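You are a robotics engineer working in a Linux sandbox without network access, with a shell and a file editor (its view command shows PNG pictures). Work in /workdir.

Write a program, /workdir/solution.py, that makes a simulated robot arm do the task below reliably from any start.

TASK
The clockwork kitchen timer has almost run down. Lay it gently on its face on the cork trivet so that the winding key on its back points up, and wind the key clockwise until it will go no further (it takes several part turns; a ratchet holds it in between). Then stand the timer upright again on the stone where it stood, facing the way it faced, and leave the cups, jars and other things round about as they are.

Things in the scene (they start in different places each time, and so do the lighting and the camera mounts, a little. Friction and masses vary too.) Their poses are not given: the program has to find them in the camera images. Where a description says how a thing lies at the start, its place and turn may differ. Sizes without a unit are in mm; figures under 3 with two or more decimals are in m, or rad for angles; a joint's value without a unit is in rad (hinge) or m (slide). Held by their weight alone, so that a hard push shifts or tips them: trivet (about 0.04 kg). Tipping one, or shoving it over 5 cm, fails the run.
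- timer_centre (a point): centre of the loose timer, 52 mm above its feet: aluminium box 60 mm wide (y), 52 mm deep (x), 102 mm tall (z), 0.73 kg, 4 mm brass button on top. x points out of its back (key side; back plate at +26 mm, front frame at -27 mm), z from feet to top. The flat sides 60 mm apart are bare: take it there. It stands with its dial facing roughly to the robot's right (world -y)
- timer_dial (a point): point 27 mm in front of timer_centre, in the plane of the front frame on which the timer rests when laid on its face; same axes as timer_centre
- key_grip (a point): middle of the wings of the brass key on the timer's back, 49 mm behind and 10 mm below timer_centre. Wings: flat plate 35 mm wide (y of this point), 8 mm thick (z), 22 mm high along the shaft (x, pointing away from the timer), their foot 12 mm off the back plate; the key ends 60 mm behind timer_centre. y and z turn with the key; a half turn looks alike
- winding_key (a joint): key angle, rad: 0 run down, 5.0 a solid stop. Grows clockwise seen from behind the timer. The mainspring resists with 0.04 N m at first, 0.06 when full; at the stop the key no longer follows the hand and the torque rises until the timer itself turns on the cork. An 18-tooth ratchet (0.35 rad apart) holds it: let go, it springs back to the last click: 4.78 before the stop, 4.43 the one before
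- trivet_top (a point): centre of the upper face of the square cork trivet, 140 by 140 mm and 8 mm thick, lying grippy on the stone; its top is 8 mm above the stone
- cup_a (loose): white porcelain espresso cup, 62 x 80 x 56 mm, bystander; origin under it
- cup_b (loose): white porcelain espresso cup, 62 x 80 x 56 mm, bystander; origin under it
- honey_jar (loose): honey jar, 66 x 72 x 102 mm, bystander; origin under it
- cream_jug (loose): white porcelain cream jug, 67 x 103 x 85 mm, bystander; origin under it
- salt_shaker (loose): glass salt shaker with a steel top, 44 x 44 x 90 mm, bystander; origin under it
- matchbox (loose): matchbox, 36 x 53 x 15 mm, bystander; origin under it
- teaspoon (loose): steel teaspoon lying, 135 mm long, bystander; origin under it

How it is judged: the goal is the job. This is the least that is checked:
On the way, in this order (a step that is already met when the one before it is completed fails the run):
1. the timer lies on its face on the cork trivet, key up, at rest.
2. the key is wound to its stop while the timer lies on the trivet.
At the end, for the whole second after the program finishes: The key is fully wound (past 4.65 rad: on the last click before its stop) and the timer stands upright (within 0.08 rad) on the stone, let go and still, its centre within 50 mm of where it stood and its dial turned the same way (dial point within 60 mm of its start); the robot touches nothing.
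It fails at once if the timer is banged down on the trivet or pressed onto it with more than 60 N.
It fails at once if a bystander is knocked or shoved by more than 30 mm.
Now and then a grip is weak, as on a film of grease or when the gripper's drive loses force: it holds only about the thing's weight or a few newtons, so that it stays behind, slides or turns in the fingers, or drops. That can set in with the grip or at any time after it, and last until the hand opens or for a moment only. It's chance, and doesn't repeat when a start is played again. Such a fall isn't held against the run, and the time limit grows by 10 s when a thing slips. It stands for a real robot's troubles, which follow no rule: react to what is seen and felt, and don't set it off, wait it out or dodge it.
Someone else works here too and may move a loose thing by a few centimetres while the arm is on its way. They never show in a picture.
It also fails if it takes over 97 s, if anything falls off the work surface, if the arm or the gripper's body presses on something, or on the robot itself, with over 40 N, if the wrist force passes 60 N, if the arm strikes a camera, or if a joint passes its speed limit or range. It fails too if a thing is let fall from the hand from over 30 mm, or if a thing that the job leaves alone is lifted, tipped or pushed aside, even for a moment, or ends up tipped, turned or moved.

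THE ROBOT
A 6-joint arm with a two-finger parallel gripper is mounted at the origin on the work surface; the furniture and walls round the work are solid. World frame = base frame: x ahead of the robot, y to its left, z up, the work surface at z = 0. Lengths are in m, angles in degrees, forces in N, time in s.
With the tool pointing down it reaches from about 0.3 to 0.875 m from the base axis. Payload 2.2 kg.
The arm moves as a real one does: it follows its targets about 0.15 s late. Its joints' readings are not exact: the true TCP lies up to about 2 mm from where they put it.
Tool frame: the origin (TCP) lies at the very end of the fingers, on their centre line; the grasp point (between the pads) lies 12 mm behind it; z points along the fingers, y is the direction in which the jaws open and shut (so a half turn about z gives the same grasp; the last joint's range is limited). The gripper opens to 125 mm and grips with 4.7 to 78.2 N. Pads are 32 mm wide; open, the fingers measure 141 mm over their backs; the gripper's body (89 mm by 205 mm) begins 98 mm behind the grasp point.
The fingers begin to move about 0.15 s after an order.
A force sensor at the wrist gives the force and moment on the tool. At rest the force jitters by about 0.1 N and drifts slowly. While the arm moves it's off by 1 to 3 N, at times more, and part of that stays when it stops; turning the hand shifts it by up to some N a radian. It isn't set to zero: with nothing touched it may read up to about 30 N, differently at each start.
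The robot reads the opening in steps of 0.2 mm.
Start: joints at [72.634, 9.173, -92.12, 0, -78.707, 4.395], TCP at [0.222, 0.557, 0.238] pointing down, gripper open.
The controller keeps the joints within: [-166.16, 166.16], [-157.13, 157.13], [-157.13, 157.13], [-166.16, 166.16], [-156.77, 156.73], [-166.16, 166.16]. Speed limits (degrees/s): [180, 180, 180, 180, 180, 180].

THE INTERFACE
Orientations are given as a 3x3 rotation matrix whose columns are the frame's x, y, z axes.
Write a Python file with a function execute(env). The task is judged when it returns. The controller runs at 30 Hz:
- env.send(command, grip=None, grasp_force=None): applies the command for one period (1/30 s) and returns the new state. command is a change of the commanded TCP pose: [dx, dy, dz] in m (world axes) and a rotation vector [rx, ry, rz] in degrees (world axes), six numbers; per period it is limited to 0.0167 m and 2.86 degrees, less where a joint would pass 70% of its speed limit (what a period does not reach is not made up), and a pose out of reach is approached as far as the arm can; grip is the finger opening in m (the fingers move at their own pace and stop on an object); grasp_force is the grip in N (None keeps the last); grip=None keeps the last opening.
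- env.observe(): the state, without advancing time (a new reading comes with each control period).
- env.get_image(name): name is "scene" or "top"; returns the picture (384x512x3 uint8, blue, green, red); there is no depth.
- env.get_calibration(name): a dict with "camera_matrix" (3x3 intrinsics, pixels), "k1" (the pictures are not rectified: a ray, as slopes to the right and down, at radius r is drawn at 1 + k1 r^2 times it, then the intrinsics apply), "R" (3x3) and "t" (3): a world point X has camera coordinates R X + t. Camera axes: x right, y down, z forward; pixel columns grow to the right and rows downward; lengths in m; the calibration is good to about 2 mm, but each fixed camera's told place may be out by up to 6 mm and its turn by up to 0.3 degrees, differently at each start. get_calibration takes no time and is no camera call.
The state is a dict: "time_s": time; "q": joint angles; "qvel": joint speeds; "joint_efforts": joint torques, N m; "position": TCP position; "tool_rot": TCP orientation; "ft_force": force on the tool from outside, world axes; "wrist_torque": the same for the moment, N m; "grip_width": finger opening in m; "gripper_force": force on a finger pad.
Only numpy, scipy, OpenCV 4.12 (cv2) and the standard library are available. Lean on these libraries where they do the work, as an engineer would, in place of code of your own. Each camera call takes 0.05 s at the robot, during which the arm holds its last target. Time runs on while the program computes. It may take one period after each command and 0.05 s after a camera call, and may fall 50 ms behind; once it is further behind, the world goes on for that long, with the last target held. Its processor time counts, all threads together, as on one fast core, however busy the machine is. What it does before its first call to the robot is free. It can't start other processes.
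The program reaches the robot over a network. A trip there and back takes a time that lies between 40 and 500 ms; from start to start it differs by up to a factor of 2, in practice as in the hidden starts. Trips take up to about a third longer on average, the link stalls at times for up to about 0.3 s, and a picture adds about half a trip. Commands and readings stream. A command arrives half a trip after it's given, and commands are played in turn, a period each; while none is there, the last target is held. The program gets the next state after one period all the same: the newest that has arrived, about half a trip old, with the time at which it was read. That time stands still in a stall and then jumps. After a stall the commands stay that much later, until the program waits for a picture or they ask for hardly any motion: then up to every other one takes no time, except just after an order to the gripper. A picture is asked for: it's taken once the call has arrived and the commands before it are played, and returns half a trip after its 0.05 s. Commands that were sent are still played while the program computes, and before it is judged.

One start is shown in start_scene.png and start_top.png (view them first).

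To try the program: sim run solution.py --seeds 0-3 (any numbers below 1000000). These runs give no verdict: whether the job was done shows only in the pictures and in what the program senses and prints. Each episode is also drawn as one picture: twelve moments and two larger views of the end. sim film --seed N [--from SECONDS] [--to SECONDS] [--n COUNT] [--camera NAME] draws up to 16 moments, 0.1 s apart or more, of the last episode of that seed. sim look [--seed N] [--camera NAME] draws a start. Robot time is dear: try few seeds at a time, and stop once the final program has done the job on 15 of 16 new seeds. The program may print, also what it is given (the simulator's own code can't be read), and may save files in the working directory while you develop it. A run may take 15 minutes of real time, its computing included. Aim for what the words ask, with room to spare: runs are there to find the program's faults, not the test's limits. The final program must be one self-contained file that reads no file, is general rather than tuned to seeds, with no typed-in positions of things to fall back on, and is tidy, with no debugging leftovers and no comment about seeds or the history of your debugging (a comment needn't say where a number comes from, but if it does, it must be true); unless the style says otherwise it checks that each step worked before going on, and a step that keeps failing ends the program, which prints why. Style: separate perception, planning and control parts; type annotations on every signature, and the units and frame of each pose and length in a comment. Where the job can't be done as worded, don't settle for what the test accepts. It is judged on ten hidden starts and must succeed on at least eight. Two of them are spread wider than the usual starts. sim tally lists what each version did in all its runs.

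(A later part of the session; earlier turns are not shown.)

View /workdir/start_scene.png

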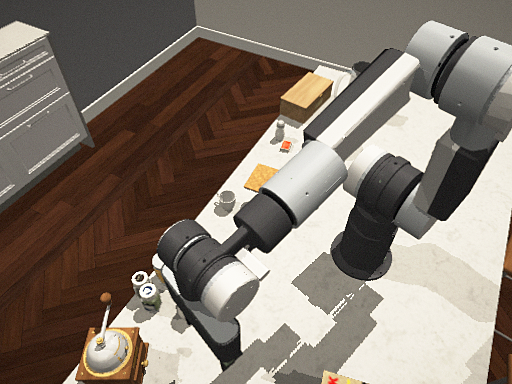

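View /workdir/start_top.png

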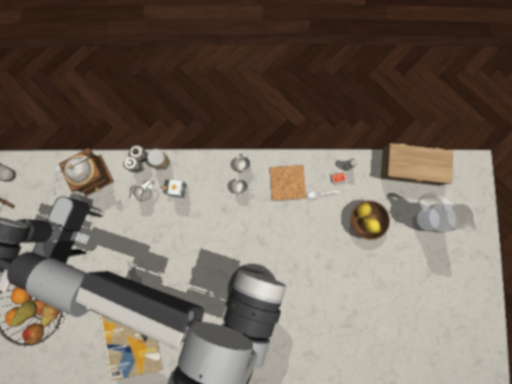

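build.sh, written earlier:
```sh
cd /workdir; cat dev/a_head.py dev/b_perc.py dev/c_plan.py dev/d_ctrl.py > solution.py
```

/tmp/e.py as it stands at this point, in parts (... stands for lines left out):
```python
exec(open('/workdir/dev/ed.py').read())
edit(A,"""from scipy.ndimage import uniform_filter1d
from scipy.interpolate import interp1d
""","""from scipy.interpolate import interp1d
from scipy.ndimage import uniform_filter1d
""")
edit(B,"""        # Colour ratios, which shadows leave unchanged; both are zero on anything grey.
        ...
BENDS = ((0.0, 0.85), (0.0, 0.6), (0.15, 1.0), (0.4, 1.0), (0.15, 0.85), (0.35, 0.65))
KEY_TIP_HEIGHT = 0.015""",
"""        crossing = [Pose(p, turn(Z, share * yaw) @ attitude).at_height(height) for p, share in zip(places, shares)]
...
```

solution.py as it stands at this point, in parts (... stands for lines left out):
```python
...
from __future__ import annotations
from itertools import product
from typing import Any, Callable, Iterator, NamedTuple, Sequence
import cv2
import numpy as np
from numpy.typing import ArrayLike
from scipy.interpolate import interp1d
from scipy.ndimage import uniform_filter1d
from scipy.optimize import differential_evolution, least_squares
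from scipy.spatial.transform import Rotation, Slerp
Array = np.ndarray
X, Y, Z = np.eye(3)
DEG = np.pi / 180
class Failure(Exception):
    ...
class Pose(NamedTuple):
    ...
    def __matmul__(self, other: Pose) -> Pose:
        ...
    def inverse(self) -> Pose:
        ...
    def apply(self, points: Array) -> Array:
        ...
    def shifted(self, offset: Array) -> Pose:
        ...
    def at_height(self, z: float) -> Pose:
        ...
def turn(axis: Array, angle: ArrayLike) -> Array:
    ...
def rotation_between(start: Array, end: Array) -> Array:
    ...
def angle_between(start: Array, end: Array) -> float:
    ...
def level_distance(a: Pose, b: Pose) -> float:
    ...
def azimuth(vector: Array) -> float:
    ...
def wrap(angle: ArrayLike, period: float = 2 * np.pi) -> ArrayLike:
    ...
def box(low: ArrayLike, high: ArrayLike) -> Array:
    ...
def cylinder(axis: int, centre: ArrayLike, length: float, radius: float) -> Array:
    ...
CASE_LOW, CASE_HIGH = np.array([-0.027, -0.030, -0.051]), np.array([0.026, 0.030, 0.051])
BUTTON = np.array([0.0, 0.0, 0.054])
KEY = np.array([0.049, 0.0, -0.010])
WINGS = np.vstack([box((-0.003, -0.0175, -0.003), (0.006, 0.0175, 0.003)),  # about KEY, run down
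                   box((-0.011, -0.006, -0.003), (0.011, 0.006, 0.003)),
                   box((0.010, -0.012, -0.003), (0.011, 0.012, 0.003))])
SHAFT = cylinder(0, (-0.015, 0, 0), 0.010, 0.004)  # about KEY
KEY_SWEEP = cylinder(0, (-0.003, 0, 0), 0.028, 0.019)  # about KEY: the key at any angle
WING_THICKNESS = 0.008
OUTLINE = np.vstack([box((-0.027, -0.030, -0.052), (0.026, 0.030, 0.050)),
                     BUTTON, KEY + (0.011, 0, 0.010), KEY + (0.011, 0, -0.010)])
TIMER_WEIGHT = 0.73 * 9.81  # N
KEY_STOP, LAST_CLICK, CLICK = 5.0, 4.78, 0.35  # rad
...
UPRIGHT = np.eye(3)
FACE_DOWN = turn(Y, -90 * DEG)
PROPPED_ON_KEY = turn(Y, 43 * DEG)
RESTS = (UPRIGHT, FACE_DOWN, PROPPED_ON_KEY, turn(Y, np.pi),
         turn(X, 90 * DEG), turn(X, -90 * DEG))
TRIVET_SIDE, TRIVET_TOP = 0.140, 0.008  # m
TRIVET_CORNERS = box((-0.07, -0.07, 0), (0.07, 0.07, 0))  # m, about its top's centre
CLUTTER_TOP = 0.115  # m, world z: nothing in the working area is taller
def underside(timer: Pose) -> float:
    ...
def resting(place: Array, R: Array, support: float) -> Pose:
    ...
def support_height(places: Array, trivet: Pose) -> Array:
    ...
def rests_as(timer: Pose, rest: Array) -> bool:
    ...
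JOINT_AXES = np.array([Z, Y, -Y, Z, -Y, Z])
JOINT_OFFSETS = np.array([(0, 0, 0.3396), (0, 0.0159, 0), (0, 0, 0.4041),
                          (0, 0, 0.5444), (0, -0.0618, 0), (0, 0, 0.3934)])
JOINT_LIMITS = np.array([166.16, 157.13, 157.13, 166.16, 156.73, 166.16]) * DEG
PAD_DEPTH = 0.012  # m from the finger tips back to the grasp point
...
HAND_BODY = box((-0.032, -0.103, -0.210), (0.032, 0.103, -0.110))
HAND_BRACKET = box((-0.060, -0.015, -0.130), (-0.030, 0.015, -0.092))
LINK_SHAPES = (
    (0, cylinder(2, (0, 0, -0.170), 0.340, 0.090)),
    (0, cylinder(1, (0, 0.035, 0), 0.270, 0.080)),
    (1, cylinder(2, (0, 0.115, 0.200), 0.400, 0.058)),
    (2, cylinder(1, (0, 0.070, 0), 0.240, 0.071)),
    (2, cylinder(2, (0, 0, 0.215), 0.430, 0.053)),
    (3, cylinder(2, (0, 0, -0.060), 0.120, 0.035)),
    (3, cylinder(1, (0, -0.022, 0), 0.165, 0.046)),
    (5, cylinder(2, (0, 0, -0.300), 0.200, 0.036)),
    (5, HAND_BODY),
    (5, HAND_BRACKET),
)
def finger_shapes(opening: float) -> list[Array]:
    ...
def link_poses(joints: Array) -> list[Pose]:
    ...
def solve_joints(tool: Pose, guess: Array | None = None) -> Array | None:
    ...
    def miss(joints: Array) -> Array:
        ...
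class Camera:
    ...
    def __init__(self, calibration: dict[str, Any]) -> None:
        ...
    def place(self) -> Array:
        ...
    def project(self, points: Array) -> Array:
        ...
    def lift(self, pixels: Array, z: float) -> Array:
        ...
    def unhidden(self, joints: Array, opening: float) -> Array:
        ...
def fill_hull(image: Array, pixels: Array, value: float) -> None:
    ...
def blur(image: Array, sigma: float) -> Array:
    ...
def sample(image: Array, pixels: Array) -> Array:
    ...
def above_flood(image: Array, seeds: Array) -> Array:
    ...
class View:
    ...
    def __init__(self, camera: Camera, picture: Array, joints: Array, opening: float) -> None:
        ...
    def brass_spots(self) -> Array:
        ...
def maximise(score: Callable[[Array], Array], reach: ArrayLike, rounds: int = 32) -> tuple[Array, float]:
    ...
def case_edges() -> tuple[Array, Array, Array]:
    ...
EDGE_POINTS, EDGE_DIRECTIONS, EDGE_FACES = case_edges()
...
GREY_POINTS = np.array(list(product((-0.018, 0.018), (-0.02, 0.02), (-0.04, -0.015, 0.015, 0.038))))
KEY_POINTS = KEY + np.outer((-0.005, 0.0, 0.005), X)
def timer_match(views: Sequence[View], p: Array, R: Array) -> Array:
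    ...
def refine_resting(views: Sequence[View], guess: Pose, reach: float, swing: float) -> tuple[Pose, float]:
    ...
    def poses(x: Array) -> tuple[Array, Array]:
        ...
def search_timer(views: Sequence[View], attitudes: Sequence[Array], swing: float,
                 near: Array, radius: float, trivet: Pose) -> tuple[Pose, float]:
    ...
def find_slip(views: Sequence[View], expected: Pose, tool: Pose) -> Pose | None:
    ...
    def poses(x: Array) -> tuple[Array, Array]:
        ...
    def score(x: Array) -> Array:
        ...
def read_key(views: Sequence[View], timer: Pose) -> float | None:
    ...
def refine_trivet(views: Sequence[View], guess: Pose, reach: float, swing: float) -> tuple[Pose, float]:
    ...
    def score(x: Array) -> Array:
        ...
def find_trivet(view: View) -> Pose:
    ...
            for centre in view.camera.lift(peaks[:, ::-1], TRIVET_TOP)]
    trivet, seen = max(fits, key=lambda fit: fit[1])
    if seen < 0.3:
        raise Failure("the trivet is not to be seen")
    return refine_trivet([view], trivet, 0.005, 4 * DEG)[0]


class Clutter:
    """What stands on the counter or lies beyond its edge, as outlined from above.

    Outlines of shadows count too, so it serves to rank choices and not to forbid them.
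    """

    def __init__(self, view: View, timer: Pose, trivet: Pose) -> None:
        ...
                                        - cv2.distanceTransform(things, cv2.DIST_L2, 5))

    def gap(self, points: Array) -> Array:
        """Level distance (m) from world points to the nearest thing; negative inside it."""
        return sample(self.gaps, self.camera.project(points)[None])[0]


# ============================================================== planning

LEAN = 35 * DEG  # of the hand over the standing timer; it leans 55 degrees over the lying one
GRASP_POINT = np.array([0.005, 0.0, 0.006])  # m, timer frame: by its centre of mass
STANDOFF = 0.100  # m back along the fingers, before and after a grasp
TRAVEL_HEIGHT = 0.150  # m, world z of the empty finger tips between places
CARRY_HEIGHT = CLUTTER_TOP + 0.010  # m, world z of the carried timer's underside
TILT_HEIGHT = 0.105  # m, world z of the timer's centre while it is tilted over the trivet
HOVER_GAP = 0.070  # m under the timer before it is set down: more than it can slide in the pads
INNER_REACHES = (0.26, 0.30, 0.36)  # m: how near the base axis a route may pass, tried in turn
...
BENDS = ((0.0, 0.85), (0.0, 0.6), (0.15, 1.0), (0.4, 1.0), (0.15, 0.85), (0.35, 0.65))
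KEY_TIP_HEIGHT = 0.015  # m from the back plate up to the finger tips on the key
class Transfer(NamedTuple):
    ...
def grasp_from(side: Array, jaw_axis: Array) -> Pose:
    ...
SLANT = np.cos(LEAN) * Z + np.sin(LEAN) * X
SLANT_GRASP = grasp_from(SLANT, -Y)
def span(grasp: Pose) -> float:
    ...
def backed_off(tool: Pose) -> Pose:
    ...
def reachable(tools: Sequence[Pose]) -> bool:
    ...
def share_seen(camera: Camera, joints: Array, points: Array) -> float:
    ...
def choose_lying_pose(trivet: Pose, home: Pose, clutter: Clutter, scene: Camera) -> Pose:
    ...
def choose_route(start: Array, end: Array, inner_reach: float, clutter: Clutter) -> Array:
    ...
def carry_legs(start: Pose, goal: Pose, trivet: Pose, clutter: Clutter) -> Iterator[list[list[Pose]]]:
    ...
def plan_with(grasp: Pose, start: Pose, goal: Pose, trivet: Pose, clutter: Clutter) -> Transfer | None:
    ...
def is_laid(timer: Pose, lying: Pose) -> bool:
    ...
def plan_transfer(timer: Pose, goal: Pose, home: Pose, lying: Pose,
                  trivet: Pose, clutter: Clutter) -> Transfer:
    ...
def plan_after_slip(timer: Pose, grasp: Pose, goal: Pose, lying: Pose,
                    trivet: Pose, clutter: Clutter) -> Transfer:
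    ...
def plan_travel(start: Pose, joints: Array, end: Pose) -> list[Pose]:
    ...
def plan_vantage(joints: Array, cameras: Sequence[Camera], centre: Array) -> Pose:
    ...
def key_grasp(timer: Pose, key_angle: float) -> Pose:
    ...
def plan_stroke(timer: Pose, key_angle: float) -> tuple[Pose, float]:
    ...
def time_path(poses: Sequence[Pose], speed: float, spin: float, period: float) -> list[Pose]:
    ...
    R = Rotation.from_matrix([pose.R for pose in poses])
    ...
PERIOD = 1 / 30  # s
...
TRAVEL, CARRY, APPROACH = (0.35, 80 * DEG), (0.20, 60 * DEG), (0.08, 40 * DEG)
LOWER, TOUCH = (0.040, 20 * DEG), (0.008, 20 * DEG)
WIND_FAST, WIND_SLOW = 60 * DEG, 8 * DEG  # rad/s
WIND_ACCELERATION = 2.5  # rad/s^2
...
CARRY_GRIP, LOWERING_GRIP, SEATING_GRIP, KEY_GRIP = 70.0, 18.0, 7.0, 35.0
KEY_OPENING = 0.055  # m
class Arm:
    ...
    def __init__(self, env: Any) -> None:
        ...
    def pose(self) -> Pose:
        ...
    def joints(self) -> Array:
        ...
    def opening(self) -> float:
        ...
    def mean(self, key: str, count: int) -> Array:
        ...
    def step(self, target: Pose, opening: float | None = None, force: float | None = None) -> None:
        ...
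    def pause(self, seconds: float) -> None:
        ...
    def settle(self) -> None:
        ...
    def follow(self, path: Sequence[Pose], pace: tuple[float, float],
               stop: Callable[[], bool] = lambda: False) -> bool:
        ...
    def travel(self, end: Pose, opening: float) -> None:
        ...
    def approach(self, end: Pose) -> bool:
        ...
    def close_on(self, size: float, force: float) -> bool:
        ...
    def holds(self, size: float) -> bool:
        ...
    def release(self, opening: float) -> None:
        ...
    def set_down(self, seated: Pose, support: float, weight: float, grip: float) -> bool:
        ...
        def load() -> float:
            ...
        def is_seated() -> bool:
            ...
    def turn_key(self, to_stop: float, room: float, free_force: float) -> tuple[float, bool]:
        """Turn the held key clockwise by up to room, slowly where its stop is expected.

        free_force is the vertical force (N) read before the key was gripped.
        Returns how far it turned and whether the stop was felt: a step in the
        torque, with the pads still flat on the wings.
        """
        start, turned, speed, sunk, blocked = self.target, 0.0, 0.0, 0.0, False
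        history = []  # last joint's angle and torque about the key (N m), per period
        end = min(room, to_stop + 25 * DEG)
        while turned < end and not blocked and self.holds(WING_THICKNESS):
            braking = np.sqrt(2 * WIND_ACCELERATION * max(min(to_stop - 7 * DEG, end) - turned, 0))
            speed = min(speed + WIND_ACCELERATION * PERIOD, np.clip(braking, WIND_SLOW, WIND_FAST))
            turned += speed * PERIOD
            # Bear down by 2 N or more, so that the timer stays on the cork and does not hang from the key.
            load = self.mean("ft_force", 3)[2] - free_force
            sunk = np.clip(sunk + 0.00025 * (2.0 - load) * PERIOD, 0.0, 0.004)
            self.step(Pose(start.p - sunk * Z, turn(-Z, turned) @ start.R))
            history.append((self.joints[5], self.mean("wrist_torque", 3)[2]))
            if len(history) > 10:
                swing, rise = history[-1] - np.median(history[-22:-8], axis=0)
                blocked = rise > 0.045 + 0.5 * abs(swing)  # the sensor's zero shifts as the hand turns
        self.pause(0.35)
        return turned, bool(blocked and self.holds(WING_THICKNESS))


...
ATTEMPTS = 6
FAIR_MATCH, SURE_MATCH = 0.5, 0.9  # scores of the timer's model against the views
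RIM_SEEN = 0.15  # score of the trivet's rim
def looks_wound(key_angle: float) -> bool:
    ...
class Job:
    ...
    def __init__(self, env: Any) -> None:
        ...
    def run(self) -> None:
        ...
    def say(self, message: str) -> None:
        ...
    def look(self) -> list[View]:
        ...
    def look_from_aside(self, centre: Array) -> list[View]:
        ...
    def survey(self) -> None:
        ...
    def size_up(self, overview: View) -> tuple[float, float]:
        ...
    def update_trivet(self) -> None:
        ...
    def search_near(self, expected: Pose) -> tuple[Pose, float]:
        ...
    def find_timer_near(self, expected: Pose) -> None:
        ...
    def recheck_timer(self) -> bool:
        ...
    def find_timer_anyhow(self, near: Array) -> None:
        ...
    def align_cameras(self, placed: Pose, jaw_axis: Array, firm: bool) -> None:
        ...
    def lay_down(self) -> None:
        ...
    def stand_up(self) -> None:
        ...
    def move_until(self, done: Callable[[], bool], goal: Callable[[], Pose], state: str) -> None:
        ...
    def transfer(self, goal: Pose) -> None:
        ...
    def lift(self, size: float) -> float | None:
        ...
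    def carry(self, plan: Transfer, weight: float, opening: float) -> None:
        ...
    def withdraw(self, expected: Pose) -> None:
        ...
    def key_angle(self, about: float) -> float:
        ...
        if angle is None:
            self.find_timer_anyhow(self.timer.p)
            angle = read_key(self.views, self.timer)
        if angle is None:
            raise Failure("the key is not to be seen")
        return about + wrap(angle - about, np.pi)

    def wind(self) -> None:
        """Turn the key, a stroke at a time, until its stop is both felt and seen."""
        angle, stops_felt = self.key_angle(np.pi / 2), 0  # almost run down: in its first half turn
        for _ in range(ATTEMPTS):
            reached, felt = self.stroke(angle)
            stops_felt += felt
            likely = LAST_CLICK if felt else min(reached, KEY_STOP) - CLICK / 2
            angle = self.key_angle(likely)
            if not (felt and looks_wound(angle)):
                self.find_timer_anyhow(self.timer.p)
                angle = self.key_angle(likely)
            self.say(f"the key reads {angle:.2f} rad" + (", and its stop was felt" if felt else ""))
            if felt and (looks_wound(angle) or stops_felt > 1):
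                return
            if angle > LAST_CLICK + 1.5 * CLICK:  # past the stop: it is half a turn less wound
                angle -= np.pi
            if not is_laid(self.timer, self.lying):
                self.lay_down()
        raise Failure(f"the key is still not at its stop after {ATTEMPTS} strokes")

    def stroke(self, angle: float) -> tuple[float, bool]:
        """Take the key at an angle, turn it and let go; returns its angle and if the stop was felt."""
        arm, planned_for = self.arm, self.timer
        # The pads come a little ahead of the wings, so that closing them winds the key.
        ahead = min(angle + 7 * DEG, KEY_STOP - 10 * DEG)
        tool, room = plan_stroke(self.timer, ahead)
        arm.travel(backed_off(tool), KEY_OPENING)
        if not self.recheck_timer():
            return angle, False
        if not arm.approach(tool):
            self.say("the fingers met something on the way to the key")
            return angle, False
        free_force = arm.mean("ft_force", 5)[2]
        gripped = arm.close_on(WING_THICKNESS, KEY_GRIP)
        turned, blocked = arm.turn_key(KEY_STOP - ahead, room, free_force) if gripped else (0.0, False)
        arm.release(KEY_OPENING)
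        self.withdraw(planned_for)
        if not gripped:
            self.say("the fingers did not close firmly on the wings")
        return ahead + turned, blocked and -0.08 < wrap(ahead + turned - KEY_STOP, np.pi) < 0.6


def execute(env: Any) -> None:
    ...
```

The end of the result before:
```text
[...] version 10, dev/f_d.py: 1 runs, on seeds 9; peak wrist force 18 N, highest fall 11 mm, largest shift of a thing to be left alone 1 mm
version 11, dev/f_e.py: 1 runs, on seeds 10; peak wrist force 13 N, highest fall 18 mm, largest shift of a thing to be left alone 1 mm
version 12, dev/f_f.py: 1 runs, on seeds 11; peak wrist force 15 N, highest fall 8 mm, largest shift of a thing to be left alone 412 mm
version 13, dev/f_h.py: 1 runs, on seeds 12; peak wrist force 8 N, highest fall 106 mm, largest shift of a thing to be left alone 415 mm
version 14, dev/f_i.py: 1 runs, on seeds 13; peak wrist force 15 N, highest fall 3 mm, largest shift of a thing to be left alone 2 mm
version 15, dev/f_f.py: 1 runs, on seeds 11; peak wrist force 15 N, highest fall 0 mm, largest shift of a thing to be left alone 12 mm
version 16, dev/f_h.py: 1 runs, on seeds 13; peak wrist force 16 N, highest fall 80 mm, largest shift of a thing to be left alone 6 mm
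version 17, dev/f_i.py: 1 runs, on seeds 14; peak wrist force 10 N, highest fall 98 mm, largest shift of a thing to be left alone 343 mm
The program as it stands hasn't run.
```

```bash
cd /workdir && sim run solution.py --seeds 100-103; sim tally | tail -3
```

```text
seed 100: ran (56.7 s, 1.63 s of it while the program computed)
  peaks (forces smoothed over 0.04 s; joint_speed as a share of its limit): {'wrist_N': 11.35, 'joint_speed': 0.58}
  printed:
     21.9 s  the timer is laid on the trivet
     34.1 s  the key reads 4.68 rad, and its stop was felt
     55.2 s  the timer is standing in its place
seed 101: stopped at 97.01 s: out of time (97.01 s, 3.82 s of it while the program computed)
  peaks (forces smoothed over 0.04 s; joint_speed as a share of its limit): {'wrist_N': 11.33, 'joint_speed': 0.54}
  printed:
     22.1 s  the timer is laid on the trivet
     34.2 s  the key reads 3.49 rad
     44.6 s  the key reads 3.84 rad
     55.2 s  the key reads 4.19 rad
     69.4 s  the key reads 4.47 rad, and its stop was felt
     79.5 s  the key reads 4.75 rad, and its stop was felt
seed 102: ran (58.87 s, 1.74 s of it while the program computed)
  peaks (forces smoothed over 0.04 s; joint_speed as a share of its limit): {'wrist_N': 11.3, 'joint_speed': 0.52}; upsets: ['trivet was moved 26 mm at 10.3 s']
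  printed:
     15.5 s  the trivet has moved
     22.9 s  the timer is laid on the trivet
     35.2 s  the key reads 4.68 rad, and its stop was felt
     57.4 s  the timer is standing in its place
seed 103: ran (60.51 s, 1.5 s of it while the program computed)
  peaks (forces smoothed over 0.04 s; joint_speed as a share of its limit): {'wrist_N': 11.54, 'joint_speed': 0.53}; upsets: ['trivet was moved 18 mm at 10.1 s']
  printed:
     15.3 s  the trivet has moved
     23.2 s  the timer is laid on the trivet
     36.4 s  the key reads 4.68 rad, and its stop was felt
     59.1 s  the timer is standing in its place
seed 100 drawn, picture: /workdir/pics/film_48_100.png
seed 101 drawn, picture: /workdir/pics/film_48_101.png
seed 102 drawn, picture: /workdir/pics/film_48_102.png
seed 103 drawn, picture: /workdir/pics/film_48_103.png
4 run
version 16, dev/f_h.py: 1 runs, on seeds 13; peak wrist force 16 N, highest fall 80 mm, largest shift of a thing to be left alone 6 mm
version 17, dev/f_i.py: 1 runs, on seeds 14; peak wrist force 10 N, highest fall 98 mm, largest shift of a thing to be left alone 343 mm
version 18, solution.py as it stands: 4 runs, on seeds 100-103; peak wrist force 12 N, highest fall 0 mm, largest shift of a thing to be left alone 12 mm
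```

View /workdir/pics/film_48_101.png

```bash
cd /workdir && sim run dev/run.py --seeds 101; sim tally | tail -2; cat dev/show.py; cat dev/keys.py; sim --help
```

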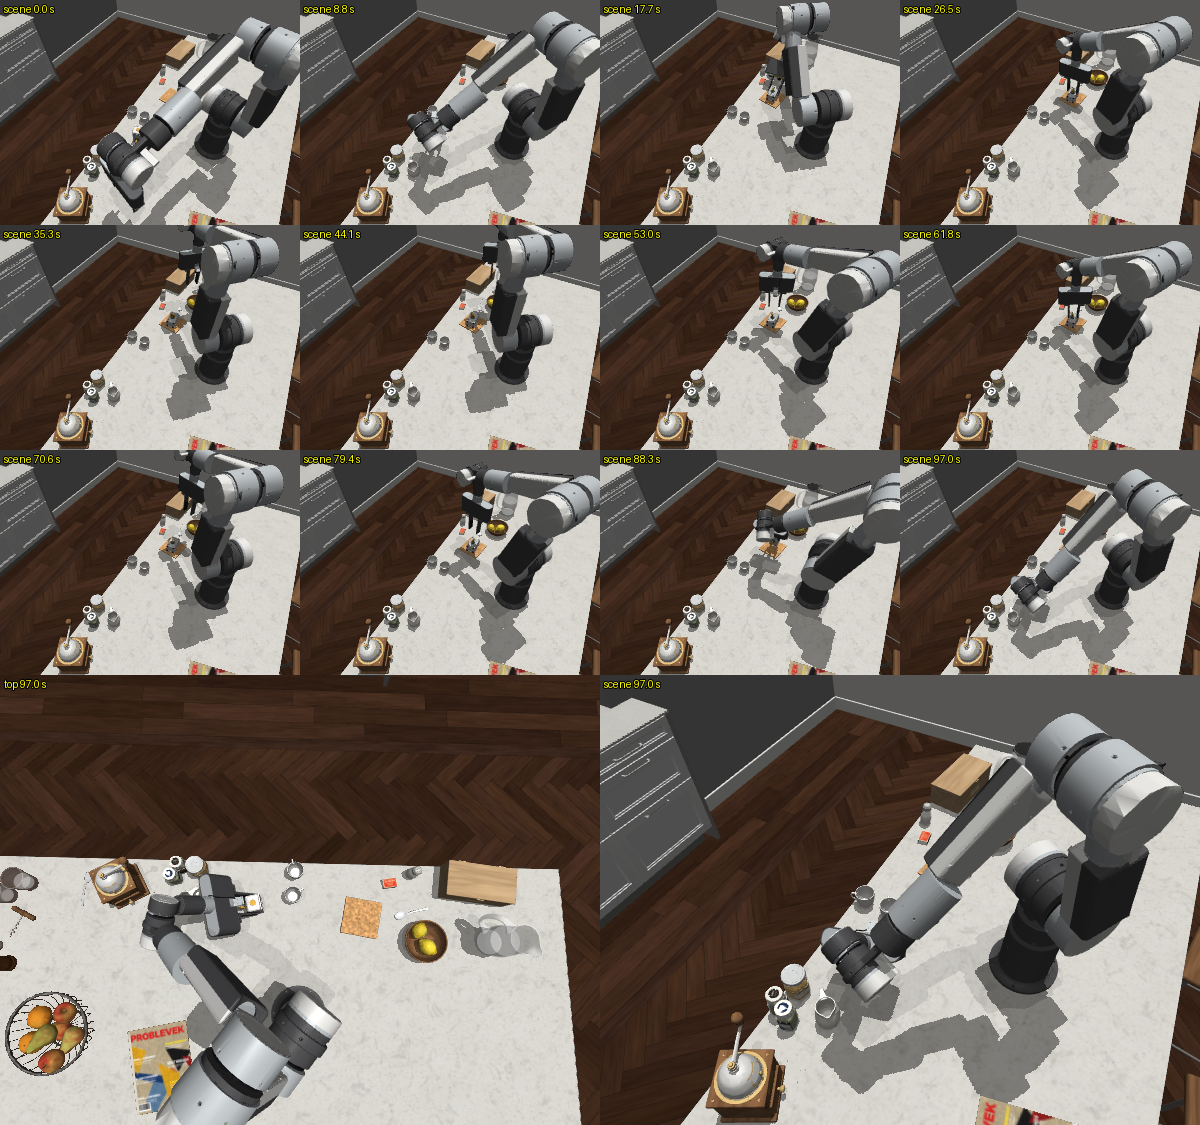

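```text
seed 101: ran (71.2 s, 1.98 s of it while the program computed)
  peaks (forces smoothed over 0.04 s; joint_speed as a share of its limit): {'wrist_N': 12.11, 'joint_speed': 0.54}
  printed:
         0.3 search_timer [395 173  52] up[0. 0. 1.] y-165 2.13
         3.6 search_timer [395 173  52] up[0. 0. 1.] y-166 1.37
         7.9 lift 7.83
        12.1 find_slip None
        15.6 find_slip None
        22.2 search_timer [ 362 -228   35] up[1. 0. 0.] y-173 1.88
       align [-3.5 -2.   0. ] seat z -4.1 True
     22.2 s  the timer is laid on the trivet
        22.2 read_key 1.54
        24.5 search_timer [ 359 -231   35] up[1. 0. 0.] y-173 1.65
        30.2 turn_key 2.17 True to_stop 3.34
        32.5 search_timer [ 359 -231   35] up[1. 0. 0.] y-174 1.53
        32.5 read_key 0.84
        34.4 search_timer [ 358 -230   35] up[1. 0. 0.] y-174 3.39
        34.4 read_key 0.77
     34.4 s  the key reads 3.91 rad
        38.5 search_timer [ 359 -232   35] up[1. 0. 0.] y-173 1.48
        44.6 turn_key 1.06 True to_stop 0.97
        46.7 search_timer [ 357 -234   35] up[1. 0. 0.] y-174 1.54
        46.7 read_key 1.61
     46.7 s  the key reads 4.75 rad, and its stop was felt
        48.9 search_timer [ 358 -232   35] up[1. 0. 0.] y-176 1.86
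        53.0 lift 7.89
        56.3 find_slip None
        60.5 find_slip None
        67.0 search_timer [390 167  52] up[0. 0. 1.] y-166 1.45
       align [2.2 3.  0. ] seat z -2.0 True
     67.0 s  the timer is standing in its place
       END 67.0
    rec 17
seed 101 drawn, picture: /workdir/pics/film_49_101.png
1 run
version 18, solution.py as it stands: 4 runs, on seeds 100-103; peak wrist force 12 N, highest fall 0 mm, largest shift of a thing to be left alone 12 mm
version 19, dev/run.py: 1 runs, on seeds 101; peak wrist force 12 N, highest fall 0 mm, largest shift of a thing to be left alone 3 mm
exec(open('dev/lib.py').read());exec(open('dev/plot.py').read())
def load(k):return pickle.load(open(f'dev/r_{k}.pkl','rb'))
def views(cal,ims,n):
    o=[]
    for name,im,s,c in ims[n-2:n]:
        C=Camera(cal[name]);C.correction=c;o.append(View(C,im,s['q']*DEG,s['grip_width']))
    return o,[x[1] for x in ims[n-2:n]]
if len(sys.argv)>1 and sys.argv[0].endswith('show.py'):
  out=[]
  for k in sys.argv[1:]:
    cal,log,ims,calls=load(k)
    for name,n,t,a,r in calls:
        if name not in('search_timer','find_slip','read_key'):continue
        v,im=views(cal,ims,n);p=Pose(*(r[0] if name=='search_timer' else (r or a[0]) if name=='find_slip' else a[0]))
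        x=np.hstack([tile(im[i],v[i],p,r if name=='read_key' else None) for i in(0,1)]);cv2.putText(x,f'{k} {t:.1f} {name}',(2,14),0,.5,(0,0,255));out.append(x)
  grid(out[:32],4,'m.png')
  g=lambda k:np.array([s[k] for s in log])
  plot(g('time_s'),[('F',g('ft_force'),None),('Tz',g('wrist_torque')[:,2]-np.median(g('wrist_torque')[:,2]),(-.15,.3)),('w',g('grip_width'),None),('gf',g('gripper_force'),None),('z',g('position')[:,2],None)],'z.png')
exec(open('dev/show.py').read())
out=[]
for k in sys.argv[1:]:
    cal,log,ims,calls=load(k)
    for name,n,t,a,r in calls:
        if name!='read_key' or (k=='1' and (t>44 or t<21)):continue
        v,im=views(cal,ims,n);p=Pose(*a[0]);ks=[read_key([x],p) for x in v];print(k,round(t,1),r,[x and round(x,2) for x in ks],round(read_key(v,p),2))
        c=v[0].camera.project(p.apply(KEY)).round().astype(int);cr=lambda x:cv2.resize(x[c[1]-11:c[1]+12,c[0]-11:c[0]+12],None,fx=9,fy=9,interpolation=0)
        cm=lambda x:cv2.applyColorMap(np.clip(x*255,0,255).astype(np.uint8),cv2.COLORMAP_TURBO)
        t_=[cr(im[0]),cr(cm(v[0].yellow*1.5)),cr(cm(v[0].brass))]
        kk=4.78-.349*round((4.78-ks[0])/.349)
        for x in t_[1:]:cv2.polylines(x,[cv2.convexHull(((v[0].camera.project(p.apply(KEY+WINGS@turn(-X,ks[0]).T))-c+11.5)*9).astype(np.int32))],True,(255,255,255))
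        cv2.putText(t_[0],f'{k} {t:.0f} {ks[0]:.2f}',(2,14),0,.5,(0,0,255));out+=t_
grid(out,9,'m.png')
usage: sim [-h] {run,look,film,tally} ...

positional arguments:
  {run,look,film,tally}

options:
  -h, --help            show this help message and exit
```

```bash
cd /workdir && cat dev/plot.py; cat > dev/w.py <<'EOF'
exec(open('dev/show.py').read())
k=sys.argv[1];t0,t1=map(float,sys.argv[2:4])
cal,log,ims,calls=load(k)
log=[s for s in log if t0<=s['time_s']<=t1]
g=lambda k:np.array([s[k] for s in log])
plot(g('time_s'),[('F',g('ft_force')-g('ft_force')[0],None),('T',g('wrist_torque')-g('wrist_torque')[0],None),('Tz',g('wrist_torque')[:,2]-g('wrist_torque')[0,2],None),('w',g('grip_width'),(0,.016)),('q6',g('q')[:,5],None),('eff6',g('joint_efforts')[:,5],None)],'z.png')
EOF
python3 dev/w.py 17 25.5 46
```

View /workdir/z.png

```text
import cv2,numpy as np
def plot(t,rows,path,W=1600,H=220):
    out=[];t=np.array(t)
    for name,Y,lim in rows:
        Y=np.array(Y,float).reshape(len(t),-1);lo,hi=lim or (Y.min(),Y.max()+1e-9);im=np.full((H,W,3),255,np.uint8)
        X=lambda a:50+(a-t[0])/(t[-1]-t[0])*(W-60)
        for v in np.linspace(lo,hi,5):
            y=int(H-10-(v-lo)/(hi-lo)*(H-20));cv2.line(im,(50,y),(W,y),(220,)*3);cv2.putText(im,f'{v:.3g}',(0,y+4),0,.4,(0,0,0))
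        st=max(1,int((t[-1]-t[0])/20))
        for a in range(int(t[0])+1,int(t[-1])+1,st):cv2.line(im,(int(X(a)),0),(int(X(a)),H),(220,)*3);cv2.putText(im,str(a),(int(X(a)),H-2),0,.4,(0,0,0))
        for k in range(Y.shape[1]):cv2.polylines(im,[np.c_[X(t),H-10-(Y[:,k]-lo)/(hi-lo)*(H-20)].astype(np.int32)],False,[(0,0,220),(0,150,0),(220,0,0)][k%3],1,cv2.LINE_AA)
        cv2.putText(im,name,(60,22),0,.5,(0,0,0));out.append(im)
    cv2.imwrite(path,np.vstack(out))
```

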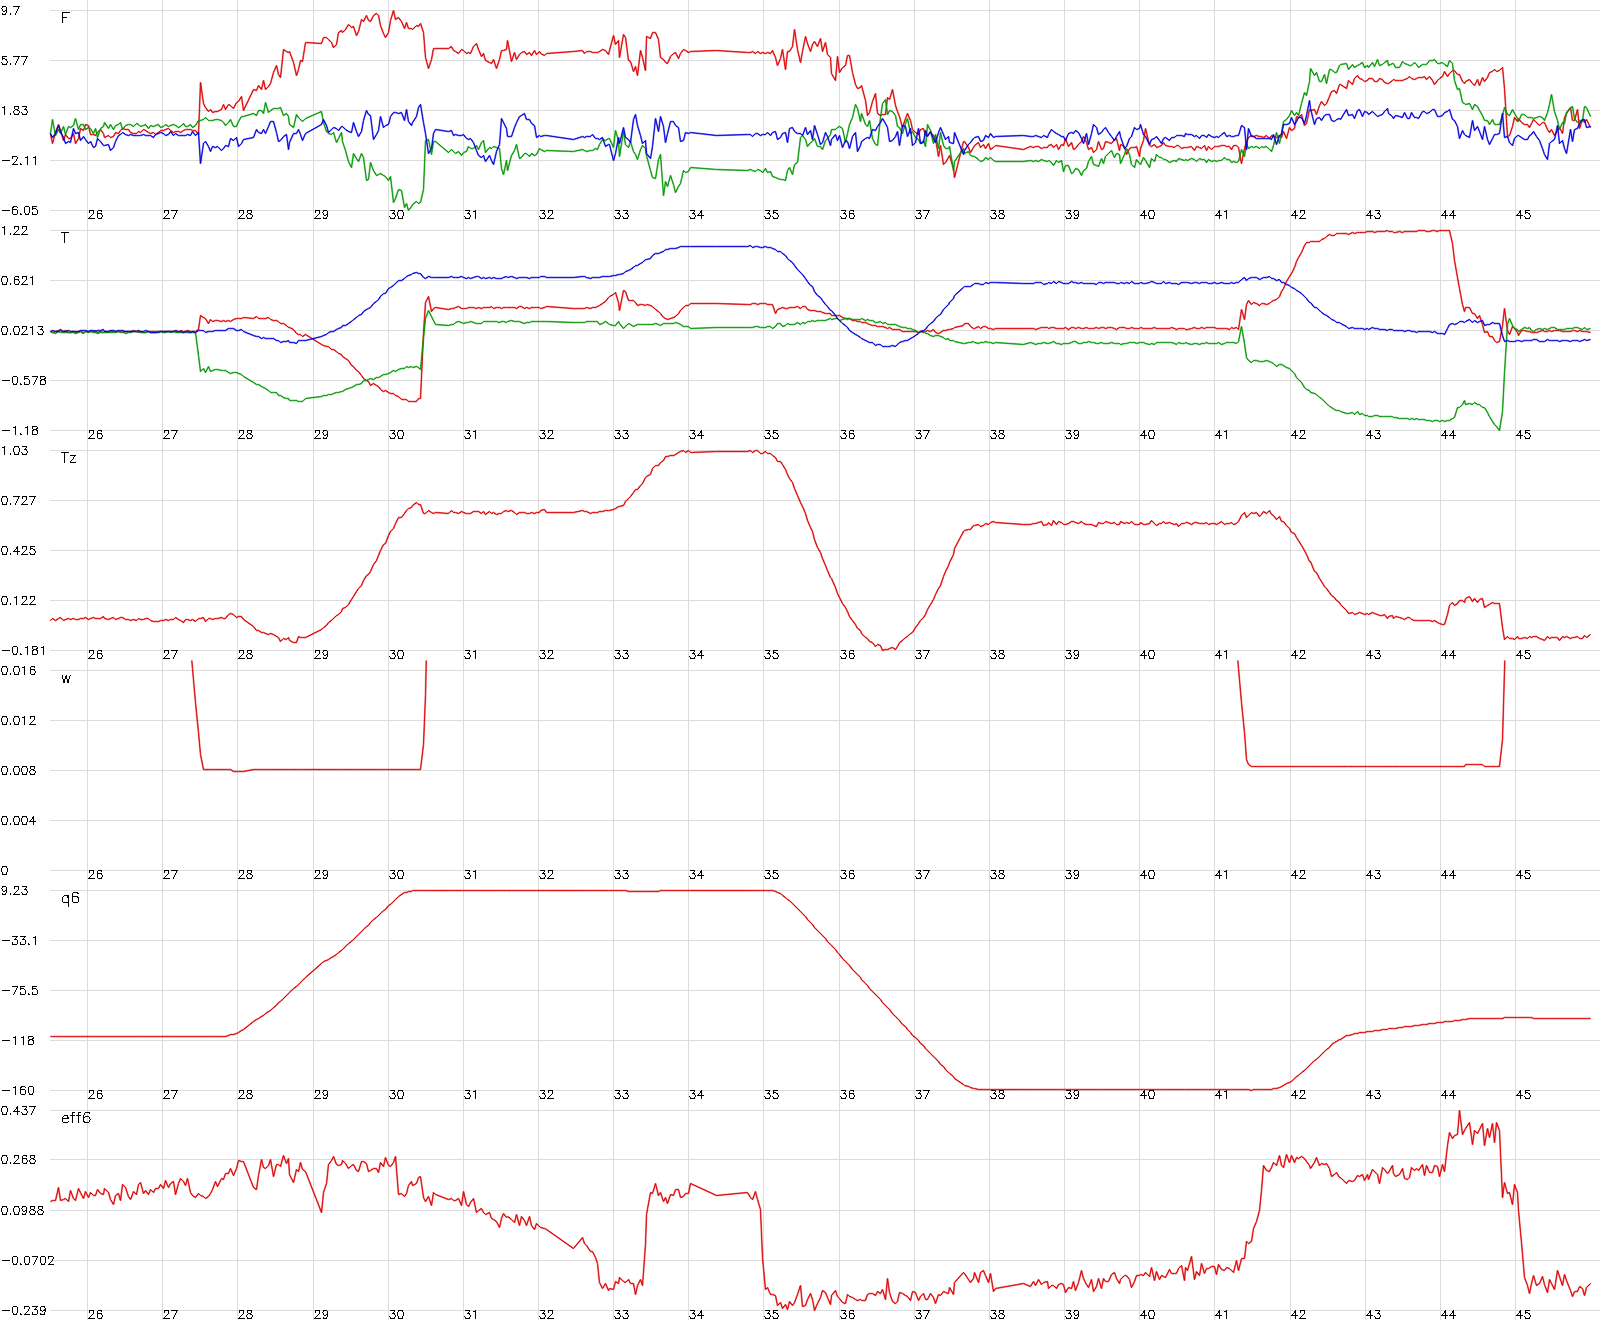

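```bash
cd /workdir && cat > dev/st.py <<'EOF'
exec(open('dev/show.py').read())
import glob
def surprise(h,L=.7,A=.8,N=.012,gap=7,n=45):
    a,tq=h[-n-gap:-gap].T;now=h[-3:].mean(0)
    K=lambda x,y:A**2*np.exp(-.5*(np.subtract.outer(x,y)/L)**2)
    k=K(a,now[0]);w=np.linalg.solve(K(a,a)+N**2*np.eye(len(a)),k)
    return now[1]-tq[-1]-w@(tq-tq[-1]),np.sqrt(max(A**2-w@k,0))
rows=[];W=500;H=150
for k in range(0,40):
    if not os.path.exists(f'dev/r_{k}.pkl'):continue
    cal,log,ims,calls=load(k)
    L=[log[0]]
    for s in log:
        if s['time_s']>L[-1]['time_s']:L.append(s)
    g=lambda k:np.array([s[k] for s in L]);t=g('time_s');w=g('grip_width');gf=g('gripper_force')
    for name,n,te,a,r in calls:
        if name!='turn_key':continue
        j=np.searchsorted(t,te);i=j
        while w[i-1]<.012 and i>0:i-=1
        i+=4
        if j-i<20:continue
        h=np.c_[np.radians(g('q')[i:j,5]),g('wrist_torque')[i:j,2]];e=g('joint_efforts')[i:j,5]
        S=np.array([surprise(h[:m]) for m in range(11,len(h)+1)]);tt=t[i:j][10:]
        im=np.full((H,W,3),255,np.uint8);f=lambda y:np.c_[(tt-tt[0])*60,H*.75-y*400].astype(np.int32)
        for y in(0,.05,.1):cv2.line(im,(0,int(H*.75-y*400)),(W,int(H*.75-y*400)),(200,)*3)
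        for y,c in((S[:,0],(0,0,220)),(.04+2*S[:,1],(0,150,0)),(uniform_filter1d(e,3)[10:]-.2,(220,0,0))):cv2.polylines(im,[f(y)],False,c,1,cv2.LINE_AA)
        cv2.putText(im,f'{k} turned {r[0]:.2f} {r[1]} to {a[0]:.2f}',(2,12),0,.45,(0,0,0));rows.append(im)
grid(rows,4,'m.png')
EOF
sed -i '1a import os' dev/st.py; python3 dev/st.py
```

View /workdir/m.png

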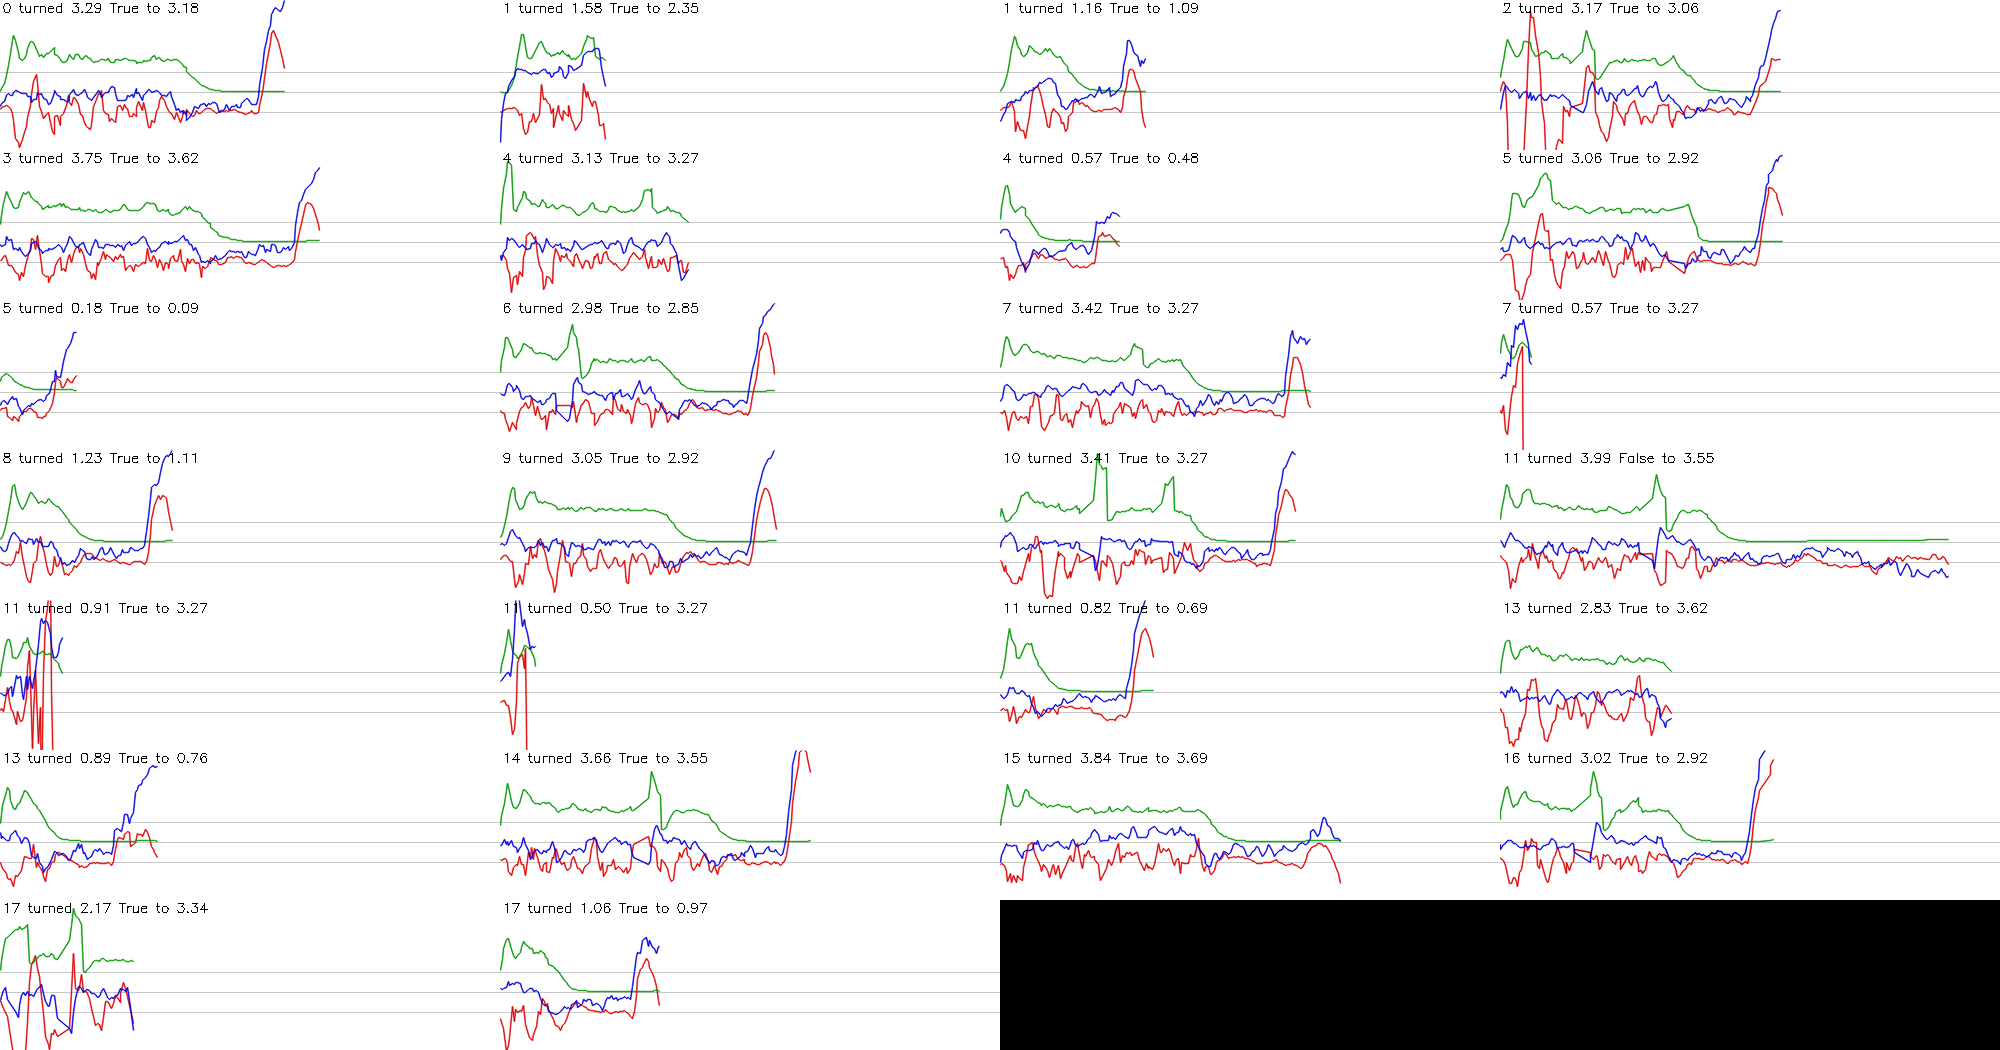

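```bash
cd /workdir && cat > /tmp/e.py <<'EOF'
exec(open('/workdir/dev/ed.py').read())
edit(B,"# ============================================================== planning" if "= planning" in open(B).read() else "class Clutter:",
'''def stop_is_felt(readings: Sequence[dict[str, Any]]) -> bool:
    """Whether the latest readings, taken while winding, show a step up in the key's resistance.

    The wrist sensor's zero swings with the hand by far more than that step, so its torque is
    compared with the trend so far (a Gaussian process).  The last joint's effort must agree.
    """
    def covariance(a: Array, b: ArrayLike) -> Array:  # (N m)^2, between joint angles
        return 0.64 * np.exp(-np.subtract.outer(a, b) ** 2)

    turning = np.array([(r["q"][5] * DEG, r["wrist_torque"][2], r["joint_efforts"][5])
                        for r in readings if r["qvel"][5] > 3.0])
    if len(turning) < 14:
        return False
    (angles, torques, efforts), (angle, torque, effort) = turning[:-8].T, turning[-3:].mean(axis=0)
    shared = covariance(angles, angle)
    weights = np.linalg.solve(covariance(angles, angles) + 0.012 ** 2 * np.eye(len(angles)), shared)
    trend = torques[-1] + weights @ (torques - torques[-1])
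    doubt = np.sqrt(max(covariance(angle, angle) - weights @ shared, 0.0))
    strain = effort - np.median(efforts[-14:])
    return bool(strain > 0.12 or (strain > 0.03 and torque - trend > 0.022 + 2 * doubt))


class Clutter:''')
between(D,"        Returns how far it turned and whether","        end = min(room","""        Returns how far it turned and whether the stop was felt with the pads still flat on the wings.
        \"\"\"
        start, turned, speed, sunk, blocked = self.target, 0.0, 0.0, 0.0, False
        began = self.readings[-1]["time_s"]
""")
between(D,"            history.append(","        self.pause(0.35)","""            blocked = stop_is_felt([reading for reading in self.readings if reading["time_s"] > began])
""")
edit(D,"bool(blocked and self.holds(WING_THICKNESS))","blocked and self.holds(WING_THICKNESS)")
EOF
grep -n "= planning" dev/*.py | head; python3 /tmp/e.py; sh dev/build.sh; cat > dev/st2.py <<'EOF'
exec(open('dev/show.py').read())
import os,time
for k in range(0,80):
    if not os.path.exists(f'dev/r_{k}.pkl'):continue
    cal,log,ims,calls=load(k)
    L=[log[0]]
    for s in log:
        if s['time_s']>L[-1]['time_s']:L.append(s)
    g=lambda k:np.array([s[k] for s in L]);t=g('time_s');w=g('grip_width');q=g('q')[:,5]*DEG
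    for name,n,te,a,r in calls:
        if name!='turn_key':continue
        j=np.searchsorted(t,te);i=j
        while w[i-1]<.012 and i>0:i-=1
        i+=4
        t0=time.time();hit=[m for m in range(i+1,j+1) if stop_is_felt(L[max(i,m-59):m+1])]
        print(k,f'to {a[0]:.2f} turned {r[0]:.2f} {r[1]}', 'first at %.2f n=%d'%(q[hit[0]]-q[i],len(hit)) if hit else None,'%.2f ms'%((time.time()-t0)/max(j-i,1)*1e3))
EOF
python3 dev/st2.py; grep -n "^def \|^class \|====" solution.py | sed -n 35,50p
```

```text
dev/c_plan.py:1:# ============================================================== planning
dev/f_a.py:517:# ============================================================== planning
dev/f_b.py:517:# ============================================================== planning
dev/f_c.py:527:# ============================================================== planning
dev/f_d.py:527:# ============================================================== planning
dev/f_e.py:527:# ============================================================== planning
dev/f_f.py:524:# ============================================================== planning
dev/f_h.py:524:# ============================================================== planning
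dev/f_i.py:524:# ============================================================== planning
dev/run.py:526:# ============================================================== planning
0 to 3.18 turned 3.29 True first at 3.23 n=13 0.21 ms
1 to 2.35 turned 1.58 True None 0.12 ms
1 to 1.09 turned 1.16 True first at 1.09 n=9 0.11 ms
2 to 3.06 turned 3.17 True first at 3.11 n=13 0.09 ms
3 to 3.62 turned 3.75 True first at 3.70 n=13 0.09 ms
4 to 3.27 turned 3.13 True None 0.08 ms
4 to 0.48 turned 0.57 True first at 0.52 n=12 0.07 ms
5 to 2.92 turned 3.06 True first at 2.99 n=13 0.08 ms
5 to 0.09 turned 0.18 True first at 0.14 n=13 0.05 ms
6 to 2.85 turned 2.98 True first at 2.92 n=13 0.08 ms
7 to 3.27 turned 3.42 True first at 3.38 n=13 0.09 ms
7 to 3.27 turned 0.57 True first at 0.31 n=6 0.03 ms
8 to 2.85 turned 2.14 False None 0.03 ms
8 to 1.11 turned 1.23 True first at 1.18 n=13 0.08 ms
9 to 2.92 turned 3.05 True first at 2.99 n=13 0.09 ms
10 to 3.27 turned 3.41 True first at 3.35 n=12 0.09 ms
11 to 3.55 turned 3.99 False None 0.09 ms
11 to 3.27 turned 0.91 True first at 0.58 n=8 0.04 ms
11 to 3.27 turned 0.50 True first at 0.23 n=6 0.02 ms
11 to 0.69 turned 0.82 True first at 0.77 n=12 0.07 ms
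13 to 3.62 turned 2.83 True None 0.08 ms
13 to 0.76 turned 0.89 True first at 0.81 n=22 0.07 ms
14 to 3.55 turned 3.66 True first at 3.59 n=12 0.09 ms
15 to 3.69 turned 3.84 True first at 3.80 n=6 0.09 ms
16 to 2.92 turned 3.02 True first at 2.96 n=9 0.10 ms
17 to 3.34 turned 2.17 True None 0.07 ms
17 to 0.97 turned 1.06 True first at 1.02 n=14 0.07 ms
457:def refine_trivet(views: Sequence[View], guess: Pose, reach: float, swing: float) -> tuple[Pose, float]:
483:def find_trivet(view: View) -> Pose:
497:def stop_is_felt(readings: Sequence[dict[str, Any]]) -> bool:
519:class Clutter:
548:# ============================================================== planning
563:class Transfer(NamedTuple):
570:def grasp_from(side: Array, jaw_axis: Array) -> Pose:
583:def span(grasp: Pose) -> float:
588:def backed_off(tool: Pose) -> Pose:
592:def reachable(tools: Sequence[Pose]) -> bool:
602:def share_seen(camera: Camera, joints: Array, points: Array) -> float:
607:def choose_lying_pose(trivet: Pose, home: Pose, clutter: Clutter, scene: Camera) -> Pose:
632:def choose_route(start: Array, end: Array, inner_reach: float, clutter: Clutter) -> Array:
647:def carry_legs(start: Pose, goal: Pose, trivet: Pose, clutter: Clutter) -> Iterator[list[list[Pose]]]:
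679:def plan_with(grasp: Pose, start: Pose, goal: Pose, trivet: Pose, clutter: Clutter) -> Transfer | None:
687:def is_laid(timer: Pose, lying: Pose) -> bool:
```

```bash
cd /workdir && cat > /tmp/e.py <<'EOF'
exec(open('/workdir/dev/ed.py').read())
s=open(B).read();i=s.index('def stop_is_felt');j=s.index('class Clutter:');f=s[i:j]
open(B,'w').write((s[:i]+s[j:]).rstrip('\n')+'\n\n\n'+f)
between(D,"    def wind(self)","        arm, planned_for =",'''    def wind(self) -> None:
        """Turn the key, a stroke at a time, until it has met its stop and looks wound."""
        angle, stops_met = self.key_angle(np.pi / 2), 0  # almost run down: in its first half turn
        for _ in range(ATTEMPTS):
            reached, at_stop = self.stroke(angle)
            stops_met += at_stop
            likely = LAST_CLICK if at_stop else min(reached, KEY_STOP) - CLICK / 2
            angle = self.key_angle(likely)
            if not (at_stop and looks_wound(angle)):
                self.find_timer_anyhow(self.timer.p)
                angle = self.key_angle(likely)
            self.say(f"the key reads {angle:.2f} rad" + (", and it met its stop" if at_stop else ""))
            if at_stop and (looks_wound(angle) or stops_met > 1):
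                return
            if angle > LAST_CLICK + 1.5 * CLICK:  # past the stop: it is half a turn less wound
                angle -= np.pi
            if not is_laid(self.timer, self.lying):
                self.lay_down()
        raise Failure(f"the key is still not at its stop after {ATTEMPTS} strokes")

    def stroke(self, angle: float) -> tuple[float, bool]:
        """Take the key at an angle, turn it and let go; returns its angle and if it met its stop."""
''')
edit(D,"""        return ahead + turned, blocked and -0.08 <""","""        # On slippery cork the stop is hardly felt, but the timer is seen to have turned with the key.
        dragged = turned > KEY_STOP - ahead and rotation_between(planned_for.R, self.timer.R)[2] < -12 * DEG
        return ahead + turned, bool(blocked or dragged) and -0.08 <""")
EOF
python3 /tmp/e.py; sh dev/build.sh; awk 'length>110{print FILENAME": "FNR": "length}' solution.py; sed -n 515,552p solution.py | tail -12; sim run solution.py --seeds 101,104-106 2>&1 | head -5
```

```text
solution.py: 1247: 112
    weights = np.linalg.solve(covariance(angles, angles) + 0.012 ** 2 * np.eye(len(angles)), shared)
    trend = torques[-1] + weights @ (torques - torques[-1])
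    doubt = np.sqrt(max(covariance(angle, angle) - weights @ shared, 0.0))
    strain = effort - np.median(efforts[-14:])
    return bool(strain > 0.12 or (strain > 0.03 and torque - trend > 0.022 + 2 * doubt))


# ============================================================== planning

LEAN = 35 * DEG  # of the hand over the standing timer; it leans 55 degrees over the lying one
GRASP_POINT = np.array([0.005, 0.0, 0.006])  # m, timer frame: by its centre of mass
STANDOFF = 0.100  # m back along the fingers, before and after a grasp
seed 101: ran (58.69 s, 1.57 s of it while the program computed)
  peaks (forces smoothed over 0.04 s; joint_speed as a share of its limit): {'wrist_N': 14.11, 'joint_speed': 0.53}
  printed:
     21.9 s  the timer is laid on the trivet
     34.6 s  the key reads 4.75 rad, and it met its stop
```

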